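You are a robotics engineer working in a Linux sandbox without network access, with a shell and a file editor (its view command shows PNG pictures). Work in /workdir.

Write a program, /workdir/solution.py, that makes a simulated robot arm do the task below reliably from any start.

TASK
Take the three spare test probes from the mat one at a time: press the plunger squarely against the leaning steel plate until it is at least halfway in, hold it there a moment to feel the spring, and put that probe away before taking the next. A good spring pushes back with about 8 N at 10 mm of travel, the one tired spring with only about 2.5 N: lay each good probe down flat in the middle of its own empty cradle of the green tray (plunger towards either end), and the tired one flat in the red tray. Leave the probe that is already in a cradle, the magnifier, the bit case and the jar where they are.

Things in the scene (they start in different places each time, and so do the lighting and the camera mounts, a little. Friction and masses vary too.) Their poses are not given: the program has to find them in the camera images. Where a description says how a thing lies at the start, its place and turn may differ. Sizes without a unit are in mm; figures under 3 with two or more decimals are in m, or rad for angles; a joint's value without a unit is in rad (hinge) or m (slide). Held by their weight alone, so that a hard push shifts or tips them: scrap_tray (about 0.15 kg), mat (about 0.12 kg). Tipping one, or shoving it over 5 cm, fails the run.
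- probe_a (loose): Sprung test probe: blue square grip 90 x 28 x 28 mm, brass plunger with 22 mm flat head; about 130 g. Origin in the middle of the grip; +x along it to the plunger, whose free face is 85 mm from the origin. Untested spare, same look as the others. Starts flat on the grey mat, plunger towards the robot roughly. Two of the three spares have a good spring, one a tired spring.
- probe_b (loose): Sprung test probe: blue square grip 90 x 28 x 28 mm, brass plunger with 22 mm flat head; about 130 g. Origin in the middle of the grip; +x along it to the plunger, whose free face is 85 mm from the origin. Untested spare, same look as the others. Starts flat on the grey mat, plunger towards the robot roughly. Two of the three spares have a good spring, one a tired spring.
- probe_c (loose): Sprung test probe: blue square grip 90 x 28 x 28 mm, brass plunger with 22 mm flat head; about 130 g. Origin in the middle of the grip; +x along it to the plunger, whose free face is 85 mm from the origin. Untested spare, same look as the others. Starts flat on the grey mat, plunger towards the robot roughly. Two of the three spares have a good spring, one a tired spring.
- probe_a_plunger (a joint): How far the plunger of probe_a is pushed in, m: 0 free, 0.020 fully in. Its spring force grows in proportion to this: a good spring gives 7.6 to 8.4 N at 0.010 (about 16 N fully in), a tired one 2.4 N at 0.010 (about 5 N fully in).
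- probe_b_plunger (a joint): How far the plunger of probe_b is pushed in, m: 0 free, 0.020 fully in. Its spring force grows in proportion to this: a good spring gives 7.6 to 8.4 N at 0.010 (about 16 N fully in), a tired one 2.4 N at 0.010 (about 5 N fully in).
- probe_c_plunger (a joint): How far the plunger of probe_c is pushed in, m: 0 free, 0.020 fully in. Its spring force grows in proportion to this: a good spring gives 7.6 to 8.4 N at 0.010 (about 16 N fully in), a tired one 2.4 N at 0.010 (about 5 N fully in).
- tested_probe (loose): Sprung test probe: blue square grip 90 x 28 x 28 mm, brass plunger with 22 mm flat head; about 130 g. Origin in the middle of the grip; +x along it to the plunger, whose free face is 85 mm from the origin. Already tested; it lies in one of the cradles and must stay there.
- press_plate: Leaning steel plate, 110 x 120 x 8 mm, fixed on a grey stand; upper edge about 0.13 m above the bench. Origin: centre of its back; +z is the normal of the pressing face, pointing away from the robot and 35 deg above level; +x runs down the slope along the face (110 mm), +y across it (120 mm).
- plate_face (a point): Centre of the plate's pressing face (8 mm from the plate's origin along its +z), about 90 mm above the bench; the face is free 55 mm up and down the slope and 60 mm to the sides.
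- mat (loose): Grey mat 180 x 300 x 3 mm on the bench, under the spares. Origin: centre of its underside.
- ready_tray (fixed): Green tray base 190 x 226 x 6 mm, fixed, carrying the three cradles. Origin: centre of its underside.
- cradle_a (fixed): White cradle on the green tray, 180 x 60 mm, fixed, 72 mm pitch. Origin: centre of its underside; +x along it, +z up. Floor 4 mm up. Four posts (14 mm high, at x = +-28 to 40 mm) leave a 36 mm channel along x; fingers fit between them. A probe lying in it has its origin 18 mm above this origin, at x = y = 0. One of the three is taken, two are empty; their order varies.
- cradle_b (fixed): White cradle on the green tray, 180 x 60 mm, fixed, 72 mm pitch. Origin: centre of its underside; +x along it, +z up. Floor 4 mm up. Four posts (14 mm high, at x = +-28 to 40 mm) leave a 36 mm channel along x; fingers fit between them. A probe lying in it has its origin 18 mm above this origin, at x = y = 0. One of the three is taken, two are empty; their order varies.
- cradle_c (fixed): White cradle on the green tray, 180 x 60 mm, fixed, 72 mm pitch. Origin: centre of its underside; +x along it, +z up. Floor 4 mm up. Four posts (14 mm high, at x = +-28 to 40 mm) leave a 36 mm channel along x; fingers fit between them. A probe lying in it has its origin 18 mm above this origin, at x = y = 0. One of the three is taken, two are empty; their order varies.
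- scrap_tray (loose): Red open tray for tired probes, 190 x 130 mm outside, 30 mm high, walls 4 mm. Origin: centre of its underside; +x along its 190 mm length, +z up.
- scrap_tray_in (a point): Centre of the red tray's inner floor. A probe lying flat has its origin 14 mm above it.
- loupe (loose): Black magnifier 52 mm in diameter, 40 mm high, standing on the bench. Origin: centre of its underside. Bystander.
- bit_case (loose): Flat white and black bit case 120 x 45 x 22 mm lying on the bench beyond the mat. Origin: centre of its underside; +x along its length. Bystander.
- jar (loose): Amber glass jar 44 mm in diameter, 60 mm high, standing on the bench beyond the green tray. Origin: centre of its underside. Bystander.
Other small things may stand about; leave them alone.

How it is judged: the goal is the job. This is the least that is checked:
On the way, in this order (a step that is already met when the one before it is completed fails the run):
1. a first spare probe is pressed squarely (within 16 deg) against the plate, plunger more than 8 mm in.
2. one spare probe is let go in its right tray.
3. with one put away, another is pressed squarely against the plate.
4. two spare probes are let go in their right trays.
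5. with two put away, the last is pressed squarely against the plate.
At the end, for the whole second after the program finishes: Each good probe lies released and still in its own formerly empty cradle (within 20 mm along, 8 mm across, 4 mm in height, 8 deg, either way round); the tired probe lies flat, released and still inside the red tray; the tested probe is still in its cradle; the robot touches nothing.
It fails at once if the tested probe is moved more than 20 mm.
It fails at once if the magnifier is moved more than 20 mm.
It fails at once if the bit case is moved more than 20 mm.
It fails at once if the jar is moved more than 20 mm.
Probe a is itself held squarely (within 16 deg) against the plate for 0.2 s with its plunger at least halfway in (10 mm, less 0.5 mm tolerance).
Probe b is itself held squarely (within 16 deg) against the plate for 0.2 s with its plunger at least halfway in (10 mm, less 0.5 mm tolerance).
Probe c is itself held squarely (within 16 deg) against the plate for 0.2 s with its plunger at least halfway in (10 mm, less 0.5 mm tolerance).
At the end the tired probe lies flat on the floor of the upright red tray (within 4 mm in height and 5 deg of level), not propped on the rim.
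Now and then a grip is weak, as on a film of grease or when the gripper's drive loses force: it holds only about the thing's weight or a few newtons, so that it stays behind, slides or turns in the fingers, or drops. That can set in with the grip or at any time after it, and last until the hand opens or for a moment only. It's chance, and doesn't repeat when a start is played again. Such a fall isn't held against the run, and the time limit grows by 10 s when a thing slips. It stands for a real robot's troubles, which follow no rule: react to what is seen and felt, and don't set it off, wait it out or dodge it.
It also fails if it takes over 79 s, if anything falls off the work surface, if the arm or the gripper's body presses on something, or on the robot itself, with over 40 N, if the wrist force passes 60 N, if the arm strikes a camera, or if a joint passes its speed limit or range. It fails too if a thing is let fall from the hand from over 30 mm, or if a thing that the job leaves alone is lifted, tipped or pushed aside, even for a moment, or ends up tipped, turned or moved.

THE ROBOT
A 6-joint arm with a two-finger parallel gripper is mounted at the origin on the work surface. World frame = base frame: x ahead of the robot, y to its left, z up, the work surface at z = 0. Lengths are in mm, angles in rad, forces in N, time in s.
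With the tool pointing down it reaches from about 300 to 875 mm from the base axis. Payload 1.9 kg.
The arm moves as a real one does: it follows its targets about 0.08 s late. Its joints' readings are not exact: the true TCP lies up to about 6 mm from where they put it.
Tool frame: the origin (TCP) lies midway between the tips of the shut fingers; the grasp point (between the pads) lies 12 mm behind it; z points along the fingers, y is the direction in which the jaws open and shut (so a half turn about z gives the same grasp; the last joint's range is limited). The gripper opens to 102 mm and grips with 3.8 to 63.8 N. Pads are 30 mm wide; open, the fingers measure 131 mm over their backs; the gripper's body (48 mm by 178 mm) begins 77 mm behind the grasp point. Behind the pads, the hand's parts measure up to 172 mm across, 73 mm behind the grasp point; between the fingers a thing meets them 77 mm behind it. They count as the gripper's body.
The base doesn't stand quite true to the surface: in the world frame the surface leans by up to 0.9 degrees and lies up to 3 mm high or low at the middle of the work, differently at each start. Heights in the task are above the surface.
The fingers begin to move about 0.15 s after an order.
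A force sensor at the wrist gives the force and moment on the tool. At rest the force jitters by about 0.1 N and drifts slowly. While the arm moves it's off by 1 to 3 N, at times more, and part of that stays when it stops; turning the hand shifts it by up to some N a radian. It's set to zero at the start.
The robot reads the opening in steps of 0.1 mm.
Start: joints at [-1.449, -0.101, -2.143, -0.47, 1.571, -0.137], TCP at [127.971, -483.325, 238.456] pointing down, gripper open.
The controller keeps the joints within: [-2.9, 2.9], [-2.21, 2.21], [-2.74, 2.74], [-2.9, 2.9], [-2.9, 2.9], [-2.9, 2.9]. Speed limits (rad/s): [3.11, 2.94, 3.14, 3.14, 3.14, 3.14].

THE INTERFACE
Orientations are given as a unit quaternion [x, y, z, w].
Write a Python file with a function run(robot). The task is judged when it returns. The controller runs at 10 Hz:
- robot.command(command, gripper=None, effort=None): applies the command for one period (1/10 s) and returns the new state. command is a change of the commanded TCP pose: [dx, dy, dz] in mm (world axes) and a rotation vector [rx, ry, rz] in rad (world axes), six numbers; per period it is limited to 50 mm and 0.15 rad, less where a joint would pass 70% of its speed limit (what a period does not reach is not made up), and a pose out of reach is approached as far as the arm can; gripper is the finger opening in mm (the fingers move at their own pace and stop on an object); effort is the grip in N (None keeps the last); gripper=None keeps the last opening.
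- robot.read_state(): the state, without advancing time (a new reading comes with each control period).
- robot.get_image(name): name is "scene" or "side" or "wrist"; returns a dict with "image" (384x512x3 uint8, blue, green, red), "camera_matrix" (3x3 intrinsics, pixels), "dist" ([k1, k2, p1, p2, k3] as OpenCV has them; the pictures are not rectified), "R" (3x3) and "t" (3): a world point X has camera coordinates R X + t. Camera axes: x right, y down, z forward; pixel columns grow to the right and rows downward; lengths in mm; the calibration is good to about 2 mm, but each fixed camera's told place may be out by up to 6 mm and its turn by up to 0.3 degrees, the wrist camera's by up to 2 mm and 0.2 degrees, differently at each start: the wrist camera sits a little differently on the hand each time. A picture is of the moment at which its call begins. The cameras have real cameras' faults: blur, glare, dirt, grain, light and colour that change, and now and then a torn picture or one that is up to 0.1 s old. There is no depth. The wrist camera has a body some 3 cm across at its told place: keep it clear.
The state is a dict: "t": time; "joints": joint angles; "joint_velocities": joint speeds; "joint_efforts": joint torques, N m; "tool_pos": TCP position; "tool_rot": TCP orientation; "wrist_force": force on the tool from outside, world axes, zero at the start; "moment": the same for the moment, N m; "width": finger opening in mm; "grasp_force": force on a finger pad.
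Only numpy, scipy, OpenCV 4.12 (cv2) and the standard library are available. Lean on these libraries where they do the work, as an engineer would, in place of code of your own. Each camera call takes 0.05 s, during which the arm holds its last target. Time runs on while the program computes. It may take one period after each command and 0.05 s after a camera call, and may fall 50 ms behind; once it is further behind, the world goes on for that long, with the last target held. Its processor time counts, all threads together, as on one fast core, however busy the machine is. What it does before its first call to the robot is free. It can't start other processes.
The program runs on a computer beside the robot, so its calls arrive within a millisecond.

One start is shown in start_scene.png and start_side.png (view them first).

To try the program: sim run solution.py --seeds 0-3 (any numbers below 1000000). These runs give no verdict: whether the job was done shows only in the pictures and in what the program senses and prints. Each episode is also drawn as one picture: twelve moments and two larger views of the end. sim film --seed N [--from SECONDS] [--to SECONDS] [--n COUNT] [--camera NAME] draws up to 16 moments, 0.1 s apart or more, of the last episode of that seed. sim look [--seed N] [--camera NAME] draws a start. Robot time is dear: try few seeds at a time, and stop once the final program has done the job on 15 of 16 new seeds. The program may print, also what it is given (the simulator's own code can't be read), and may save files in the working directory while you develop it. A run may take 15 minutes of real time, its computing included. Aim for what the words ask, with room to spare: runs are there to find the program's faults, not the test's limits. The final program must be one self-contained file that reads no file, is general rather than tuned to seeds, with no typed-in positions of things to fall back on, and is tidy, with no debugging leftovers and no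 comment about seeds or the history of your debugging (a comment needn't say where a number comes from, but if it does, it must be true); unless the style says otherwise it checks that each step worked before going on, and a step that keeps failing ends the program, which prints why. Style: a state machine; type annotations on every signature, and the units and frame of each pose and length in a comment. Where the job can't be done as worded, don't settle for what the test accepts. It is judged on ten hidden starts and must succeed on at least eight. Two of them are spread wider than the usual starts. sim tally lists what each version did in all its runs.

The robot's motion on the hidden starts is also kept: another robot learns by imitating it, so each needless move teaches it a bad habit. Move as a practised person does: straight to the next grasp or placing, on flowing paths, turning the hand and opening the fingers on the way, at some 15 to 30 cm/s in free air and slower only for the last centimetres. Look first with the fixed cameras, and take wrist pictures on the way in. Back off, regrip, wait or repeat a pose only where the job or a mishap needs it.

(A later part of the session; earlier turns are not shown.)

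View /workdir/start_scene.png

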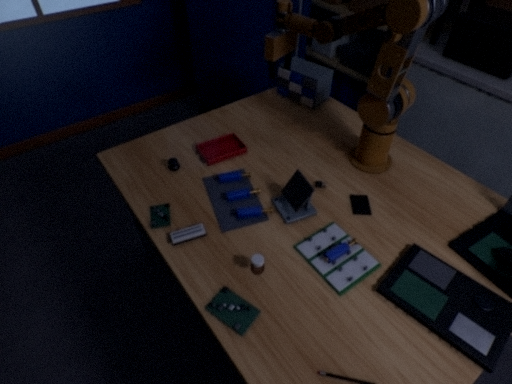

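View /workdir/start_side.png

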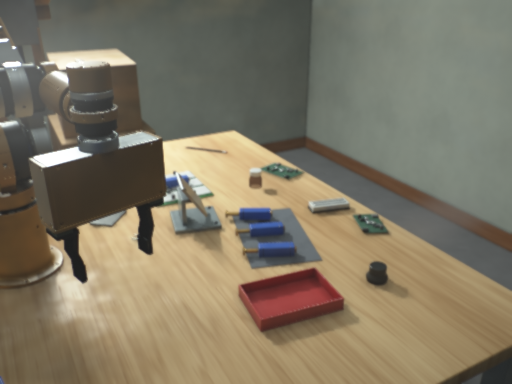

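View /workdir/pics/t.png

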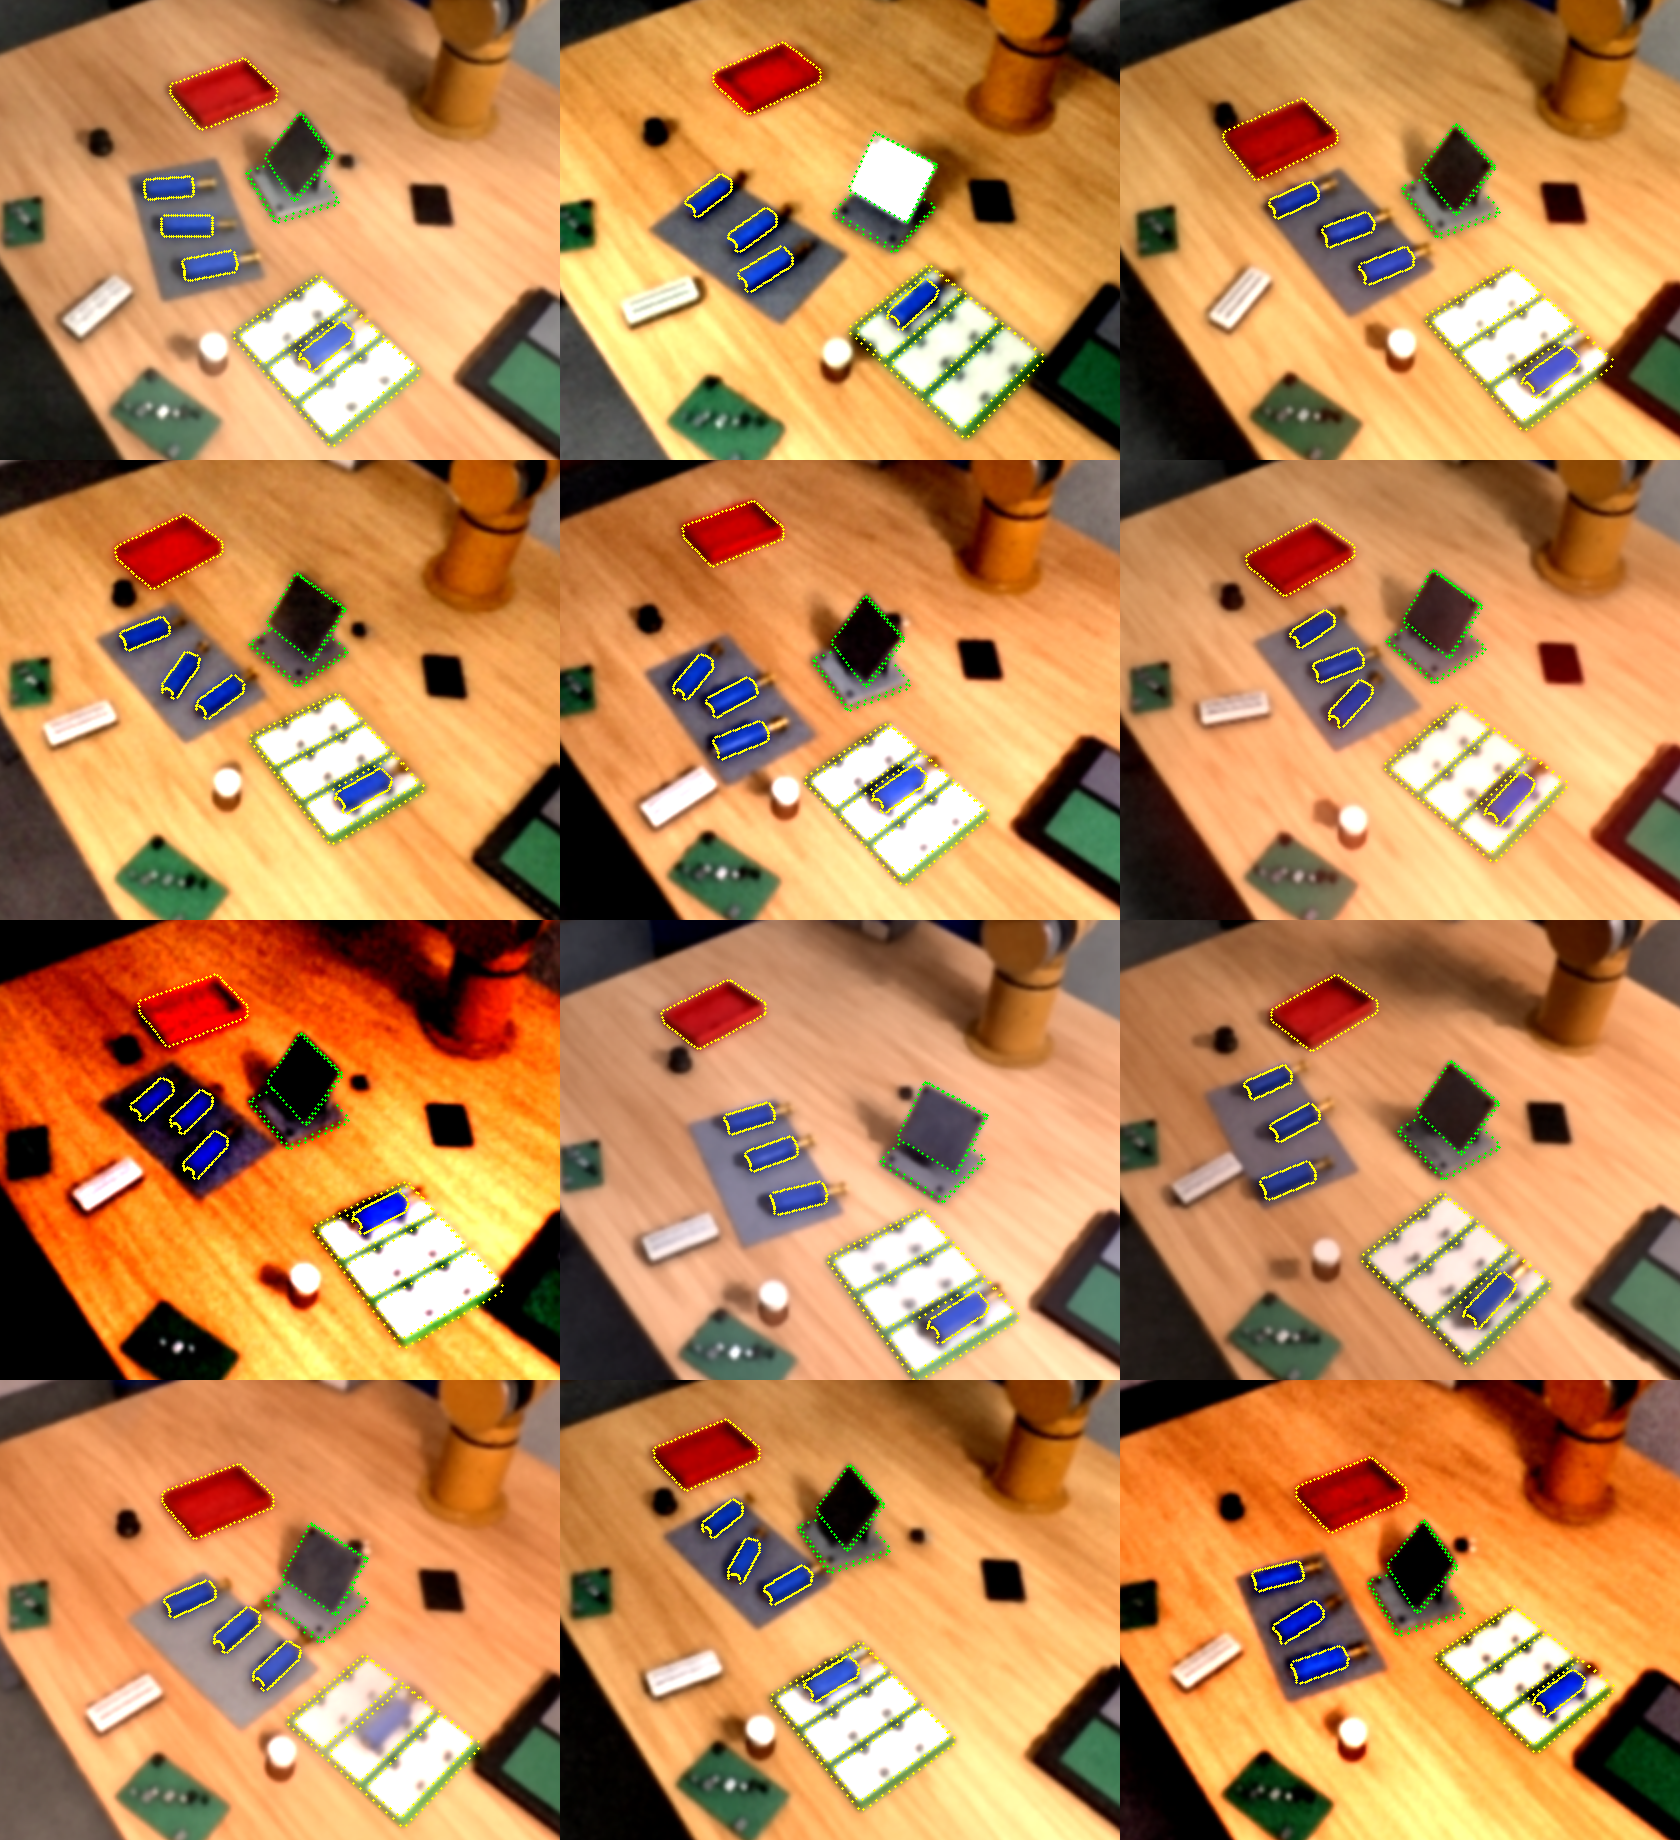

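```bash
cd /workdir; cat > dev/tw.py <<'E'
import sys; sys.path.insert(0,'dev')
from tv import *
import part1
part1.DEBUG=False
def wv(s,im,doubt=1.5):
    v=make_view([im],doubt);h=hand_of(s);v.screens=[b.placed(h) for b in hand_boxes(s['width'])];return v
for k in range(2):
    d=pickle.load(open(f'data/s{k}.pkl','rb'));vs,th=survey(d)
    if k==0: th0=[Thing(t.shape,t.pose.copy(),t.spread.copy()) for t in th]
    print([t.pose[:4] for t in th])
    for s,im in d['log'][::4]:
        if im is None: continue
        t0=time.process_time();v=wv(s,im);o=''
        for j in (0,1,4,5,6):
            t=th[j];f,sh=fit_edges(v,Thing(t.shape,t.pose,t.spread+spread(3,3,.03)))
            o+=' | %6.1f %6.1f %5.1f %5.2f %.2f'%(*f.pose[:4],sh) if sh else ' | '+' '*30
            track(v,t)
        print('%.1f %.3f'%(s['t'],time.process_time()-t0),o)
    print([t.pose[:4] for t in th])
    if k==0: thf=th
log,pics=pickle.load(open('data/e0.pkl','rb'))
ims=[]
for i in (0,1,2,3,4,10):
    v=wv(pics[i][0],pics[i][1]['wrist']);fs=[fit_edges(v,Thing(t.shape,t.pose,spread(3,3,.03))) for t in thf]
    print(i,[(f.pose[:4],round(sh,2)) for f,sh in fs if sh])
    im=draw(v,[f for f,sh in fs],2);ims.append(im[:560])
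cv2.imwrite('pics/w.png',np.vstack([np.hstack(ims[i*2:i*2+2]) for i in range(3)]))
for i in range(4,10):
    s,im=pics[i][0],pics[i][1]['wrist'];v=make_view([im],0.);h=hand_of(s);v.shift=v.shift+v.rot@h[:3];v.rot=v.rot@axes(h);v.screens=hand_boxes(28)[:1]
    f,sh=fit_edges(v,Thing(PROBE,make_pose((-1.5,0,-6),0,.26),spread(4,4,.003,.15)));print(f.pose,sh,np.sqrt(np.diag(f.spread)))
E
OMP_NUM_THREADS=1 python3 dev/tw.py
```

View /workdir/pics/w.png

```text
[0.24 0.25 0.17 0.23] [419.03 -26.58   0.52  -0.24   0.  ]
[array([ 616.77, -150.76,   17.92,   -0.51]), array([657.91,  39.58,  16.83,  -0.39]), array([640.7 , -54.22,  18.07,  -0.59]), array([600.41, 271.13,  20.35,   0.06]), array([603.33, 272.93,   0.73,   0.03]), array([ 365.  , -320.74,    0.26,   -0.08]), array([419.03, -26.58,   0.52,  -0.24])]
0.6 0.071  |                                |                                |                                |  372.8 -318.9   1.1 -0.09 1.00 |                               
1.1 0.060  |                                |                                |                                |  373.9 -318.2   0.0 -0.10 0.98 |                               
1.6 0.074  |                                |                                |                                |  373.9 -317.6  -1.2 -0.09 0.93 |                               
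2.0 0.103  |  622.9 -148.9  19.1 -0.48 1.00 |                                |                                |  373.0 -316.8  -1.5 -0.09 0.98 |                               
2.5 0.153  |  622.9 -148.1  18.0 -0.48 1.00 |  667.6   43.4  20.7 -0.39 1.00 |                                |  372.6 -317.5  -1.2 -0.09 1.00 |  425.2  -24.8   3.0 -0.25 0.80
3.0 0.183  |  622.2 -147.8  17.9 -0.48 1.00 |  667.8   45.0  19.4 -0.39 1.00 |  613.9  279.6   4.8  0.05 0.90 |  370.7 -316.5  -1.5 -0.09 1.00 |  424.6  -23.7   2.9 -0.24 0.62
3.5 0.162  |  621.9 -147.4  17.5 -0.48 0.98 |  667.4   45.2  19.1 -0.39 1.00 |  614.1  280.3   3.8  0.04 0.65 |  370.7 -315.9  -1.8 -0.09 0.92 |  423.5  -23.0   2.6 -0.24 0.65
4.0 0.154  |  621.9 -147.4  17.5 -0.48 0.85 |  667.5   45.3  19.0 -0.39 1.00 |  614.3  280.2   3.6  0.04 0.63 |  370.5 -316.1  -2.4 -0.09 0.89 |  423.4  -23.0   2.7 -0.24 0.65
4.7 0.156  |  622.2 -146.8  18.8 -0.48 0.68 |  667.4   45.5  18.8 -0.39 1.00 |  614.2  279.9   3.6  0.03 0.58 |  370.2 -316.9  -3.3 -0.09 0.94 |  423.1  -22.9   2.8 -0.24 0.57
5.2 0.169  |  621.2 -146.7  17.5 -0.47 1.00 |  666.5   45.4  18.4 -0.40 0.97 |  614.4  278.8   4.0  0.03 0.67 |  369.8 -314.7  -1.4 -0.09 1.00 |  424.8  -23.9   2.2 -0.24 0.69
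5.7 0.111  |  620.4 -146.7  16.8 -0.47 1.00 |  665.9   45.2  19.3 -0.40 0.74 |  614.1  277.9   4.4  0.02 0.65 |                                |                               
6.2 0.088  |  620.2 -146.5  16.7 -0.47 1.00 |  665.9   45.3  19.5 -0.39 0.70 |  613.7  277.6   4.7  0.02 0.71 |                                |                               
6.8 0.111  |  620.1 -146.5  16.6 -0.47 1.00 |  666.1   45.5  20.2 -0.39 0.67 |  613.7  277.6   4.5  0.02 0.70 |                                |                               
7.3 0.094  |  619.5 -146.5  16.1 -0.47 1.00 |  665.1   45.3  20.7 -0.38 0.95 |  613.0  277.4   3.9  0.02 0.63 |                                |                               
7.8 0.093  |  619.3 -146.6  16.0 -0.47 1.00 |  664.6   44.9  19.6 -0.38 0.97 |  612.8  277.4   3.5  0.02 0.68 |                                |                               
8.5 0.095  |  619.3 -146.7  15.7 -0.47 1.00 |  664.4   45.0  20.3 -0.39 0.98 |  612.7  277.4   3.5  0.02 0.68 |                                |                               
9.0 0.074  |  619.5 -146.9  14.6 -0.47 1.00 |  665.0   45.7  18.6 -0.40 0.98 |  612.1  276.0   5.9  0.02 0.66 |                                |  423.1  -23.2   2.7 -0.25 0.94
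9.5 0.065  |  619.7 -146.4  14.9 -0.47 1.00 |  666.3   46.9  18.1 -0.39 0.95 |  611.7  276.3   7.0  0.03 0.84 |                                |                               
10.0 0.063  |  620.1 -146.3  15.3 -0.47 0.98 |  666.5   47.0  17.8 -0.39 0.95 |  611.5  276.4   7.2  0.03 0.81 |                                |                               
10.7 0.063  |  619.9 -146.3  14.7 -0.47 0.98 |  666.4   47.1  17.5 -0.39 0.94 |  611.5  276.3   7.2  0.03 0.81 |                                |                               
11.2 0.062  |  619.3 -146.4  14.3 -0.47 1.00 |  665.0   46.1  16.5 -0.38 0.98 |  611.3  276.2   5.9  0.03 0.83 |                                |                               
11.7 0.070  |  618.2 -147.4  13.6 -0.46 0.98 |  663.0   44.8  15.9 -0.38 0.98 |  610.4  275.9   4.6  0.03 0.86 |                                |                               
12.2 0.087  |  617.9 -147.4  15.3 -0.47 1.00 |  662.2   44.5  15.9 -0.38 1.00 |  609.9  275.7   3.1  0.03 0.89 |                                |                               
12.7 0.104  |                                |  661.7   44.1  16.4 -0.38 0.98 |  609.5  275.3   2.6  0.03 0.97 |                                |                               
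13.2 0.097  |                                |  661.6   44.1  16.5 -0.38 1.00 |  609.4  275.2   2.2  0.03 0.99 |                                |                               
[array([ 620.26, -146.7 ,   15.52,   -0.47]), array([664.93,  45.64,  18.13,  -0.39]), array([640.7 , -54.22,  18.07,  -0.59]), array([600.41, 271.13,  20.35,   0.06]), array([611.88, 276.67,   4.8 ,   0.03]), array([ 371.93, -316.6 ,   -1.27,   -0.09]), array([423.94, -23.46,   2.61,  -0.25])]
[0.28 0.24 0.19 0.18] [422.53  63.73  -1.14   0.23  -0.  ]
[array([531.5 , 241.35,  17.6 ,   0.11]), array([ 659.17, -141.14,   17.06,    0.21]), array([674.97,  50.22,  16.99,   0.02]), array([642.9 , -30.5 ,  15.99,   0.13]), array([532.84, 315.26,  -1.44,   0.07]), array([ 365.53, -363.55,   -1.5 ,   -0.  ]), array([422.53,  63.73,  -1.14,   0.23])]
0.6 0.049  |                                |                                |                                |  375.3 -355.8  -9.4 -0.01 0.86 |                               
1.1 0.049  |                                |                                |                                |  374.4 -356.1 -10.8 -0.01 0.95 |                               
1.6 0.050  |                                |                                |                                |  368.5 -359.5  -6.6 -0.01 0.97 |                               
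2.0 0.073  |                                |  658.9 -135.5  17.3  0.32 0.32 |                                |  365.7 -361.8  -3.9 -0.01 1.00 |                               
2.5 0.073  |                                |  659.9 -134.9  14.5  0.22 0.50 |                                |  364.3 -361.6  -1.6 -0.00 1.00 |                               
3.0 0.140  |  532.1  236.7  14.1  0.07 0.77 |  659.5 -134.0  13.9  0.19 0.84 |  532.8  319.1   0.6  0.06 0.76 |  362.5 -361.0  -1.1 -0.00 1.00 |                               
3.5 0.117  |  531.8  235.2  14.4  0.06 0.62 |  659.1 -133.7  12.3  0.19 0.92 |  532.9  320.1  -0.0  0.05 0.81 |  362.2 -361.3  -1.7 -0.00 1.00 |                               
4.0 0.146  |  531.8  234.7  14.7  0.05 0.57 |  659.1 -133.3  11.3  0.19 0.90 |  532.8  320.5  -0.3  0.04 0.76 |  362.0 -361.2  -1.6 -0.00 0.97 |  423.5   69.4   0.9  0.22 0.83
4.7 0.147  |  531.9  234.0  15.0  0.05 0.54 |  659.0 -133.4  10.7  0.19 0.98 |  534.9  320.7  -0.6  0.05 0.73 |  361.8 -360.7  -0.9 -0.00 0.97 |  423.3   69.6   0.8  0.22 0.83
5.2 0.152  |  531.1  233.3  14.8  0.05 0.48 |  657.0 -135.0  11.7  0.20 1.00 |  534.1  319.9  -0.4  0.04 0.64 |  361.1 -359.7  -0.2 -0.00 1.00 |  422.9   69.1   0.7  0.22 0.91
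5.7 0.103  |  530.0  244.5  22.1  0.04 0.89 |  656.1 -135.5  13.9  0.20 1.00 |  532.7  319.0   0.1  0.04 0.71 |                                |                               
6.2 0.100  |  529.6  245.0  21.9  0.05 0.85 |  655.9 -135.7  14.8  0.20 1.00 |  532.2  319.0   0.1  0.04 0.76 |                                |                               
6.8 0.099  |  530.1  239.2  17.9  0.07 0.35 |  655.8 -135.7  15.5  0.20 0.97 |  532.1  319.1  -0.1  0.04 0.76 |                                |                               
7.3 0.099  |  530.3  232.5  14.5  0.07 0.48 |  655.1 -135.1  13.8  0.20 1.00 |  531.7  319.0  -0.7  0.04 0.83 |                                |                               
7.8 0.098  |  530.8  230.8  15.7  0.05 0.57 |  654.8 -135.3  13.5  0.21 1.00 |  531.4  318.9  -1.1  0.05 0.81 |                                |                               
8.5 0.086  |  530.7  230.0  16.4  0.05 0.52 |  654.7 -135.4  13.2  0.21 1.00 |  531.3  319.0  -1.3  0.04 0.81 |                                |                               
9.0 0.070  |  529.4  230.0  15.8  0.05 0.50 |  655.0 -136.0  11.6  0.20 0.98 |  529.9  318.8  -0.3  0.04 0.78 |                                |                               
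9.5 0.107  |  531.6  241.9  22.5  0.05 0.44 |  654.5 -135.5  11.8  0.20 0.90 |  528.7  318.2   1.1  0.05 0.85 |                                |                               
10.0 0.103  |  532.3  242.2  22.6  0.05 0.42 |  654.6 -135.2  11.4  0.20 0.98 |  528.3  318.5   1.2  0.05 0.85 |                                |                               
10.7 0.105  |  530.5  237.9  18.1  0.06 0.40 |  654.4 -135.4  11.1  0.20 0.90 |  528.4  318.4   1.1  0.05 0.85 |                                |                               
11.2 0.122  |  529.0  245.8  17.5  0.05 0.87 |  654.3 -135.9  10.5  0.21 0.92 |  528.4  317.8   0.4  0.05 0.90 |                                |                               
11.7 0.137  |  527.3  244.5  15.1  0.06 0.67 |  653.1 -136.9  11.0  0.21 0.97 |  527.7  317.5  -0.9  0.05 0.89 |                                |  420.1   67.0   1.6  0.22 1.00
12.2 0.112  |  525.9  242.8  15.1  0.07 1.00 |  652.1 -136.8  12.4  0.22 1.00 |  527.1  317.1  -1.7  0.06 0.90 |                                |                               
12.7 0.081  |  525.8  240.6   8.9  0.07 0.88 |                                |  526.9  316.9  -2.1  0.06 0.92 |                                |                               
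13.2 0.088  |  525.7  240.3   7.6  0.07 0.88 |                                |  526.8  316.8  -2.1  0.06 0.93 |                                |                               
[array([527.6 , 240.31,   8.54,   0.06]), array([ 655.3 , -135.44,   12.46,    0.2 ]), array([674.97,  50.22,  16.99,   0.02]), array([642.9 , -30.5 ,  15.99,   0.13]), array([529.47, 318.21,  -0.2 ,   0.05]), array([ 364.06, -360.98,   -0.47,   -0.01]), array([422.76,  67.92,   1.94,   0.22])]
0 [(array([ 621.67, -148.21,   16.04,   -0.48]), 0.98), (array([667.46,  44.95,  18.3 ,  -0.39]), 1.0), (array([644.85, -54.2 ,  19.68,  -0.6 ]), 0.98), (array([615.71, 276.77,   4.98,   0.03]), 0.89), (array([ 370.12, -317.22,   -2.93,   -0.09]), 1.0), (array([423.32, -24.05,   2.43,  -0.24]), 0.78)]
1 [(array([ 619.66, -147.56,   14.73,   -0.47]), 0.95), (array([665.2 ,  44.54,  17.11,  -0.4 ]), 0.96), (array([643.45, -52.71,  18.28,  -0.59]), 0.98), (array([614.26, 276.36,   4.2 ,   0.03]), 0.33), (array([ 368.95, -316.6 ,   -2.16,   -0.09]), 1.0), (array([420.99, -23.46,   0.31,  -0.24]), 0.76)]
2 [(array([ 618.73, -148.03,   14.93,   -0.47]), 1.0), (array([664.03,  44.04,  16.85,  -0.39]), 0.89), (array([642.75, -52.52,  17.43,  -0.6 ]), 0.96), (array([607.52, 268.62,  16.17,   0.06]), 0.55), (array([613.08, 275.5 ,   3.76,   0.02]), 0.72), (array([ 368.4 , -316.7 ,   -0.42,   -0.09]), 1.0), (array([422.34, -24.17,   1.01,  -0.25]), 0.7)]
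3 [(array([ 620.28, -146.44,   15.05,   -0.47]), 0.85), (array([665.94,  45.6 ,  17.51,  -0.4 ]), 0.94), (array([644.67, -51.64,  17.62,  -0.59]), 0.87)]
4 [(array([ 619.97, -146.83,   12.5 ,   -0.47]), 0.96), (array([666.15,  46.01,  16.97,  -0.39]), 1.0), (array([644.75, -51.7 ,  16.53,  -0.59]), 0.84)]
10 [(array([662.38,  45.12,  18.  ,  -0.38]), 0.98), (array([640.71, -53.01,  15.88,  -0.58]), 0.92), (array([605.51, 279.31,  17.2 ,   0.05]), 0.32), (array([610.75, 275.69,   2.87,   0.02]), 0.78), (array([424.16, -25.15,   3.91,  -0.21]), 0.53)]
[  1.71  -3.37 -10.6   -0.     0.23] 0.96 [0.92 0.35 2.77 0.   0.03]
[  1.56  -0.42 -10.71  -0.     0.24] 0.92 [1.1  0.33 2.93 0.   0.04]
[  1.32  -0.29 -10.66   0.     0.22] 0.82 [1.08 0.35 3.   0.   0.04]
[ 0.52 -0.32 -9.29  0.    0.19] 0.673469387755102 [1.25 0.34 2.95 0.   0.05]
[ 0.44 -0.52 -9.29  0.    0.18] 0.7755102040816326 [1.42 0.34 3.01 0.   0.06]
[  1.66  -0.42 -10.86  -0.     0.23] 0.88 [1.09 0.34 2.94 0.   0.04]
```

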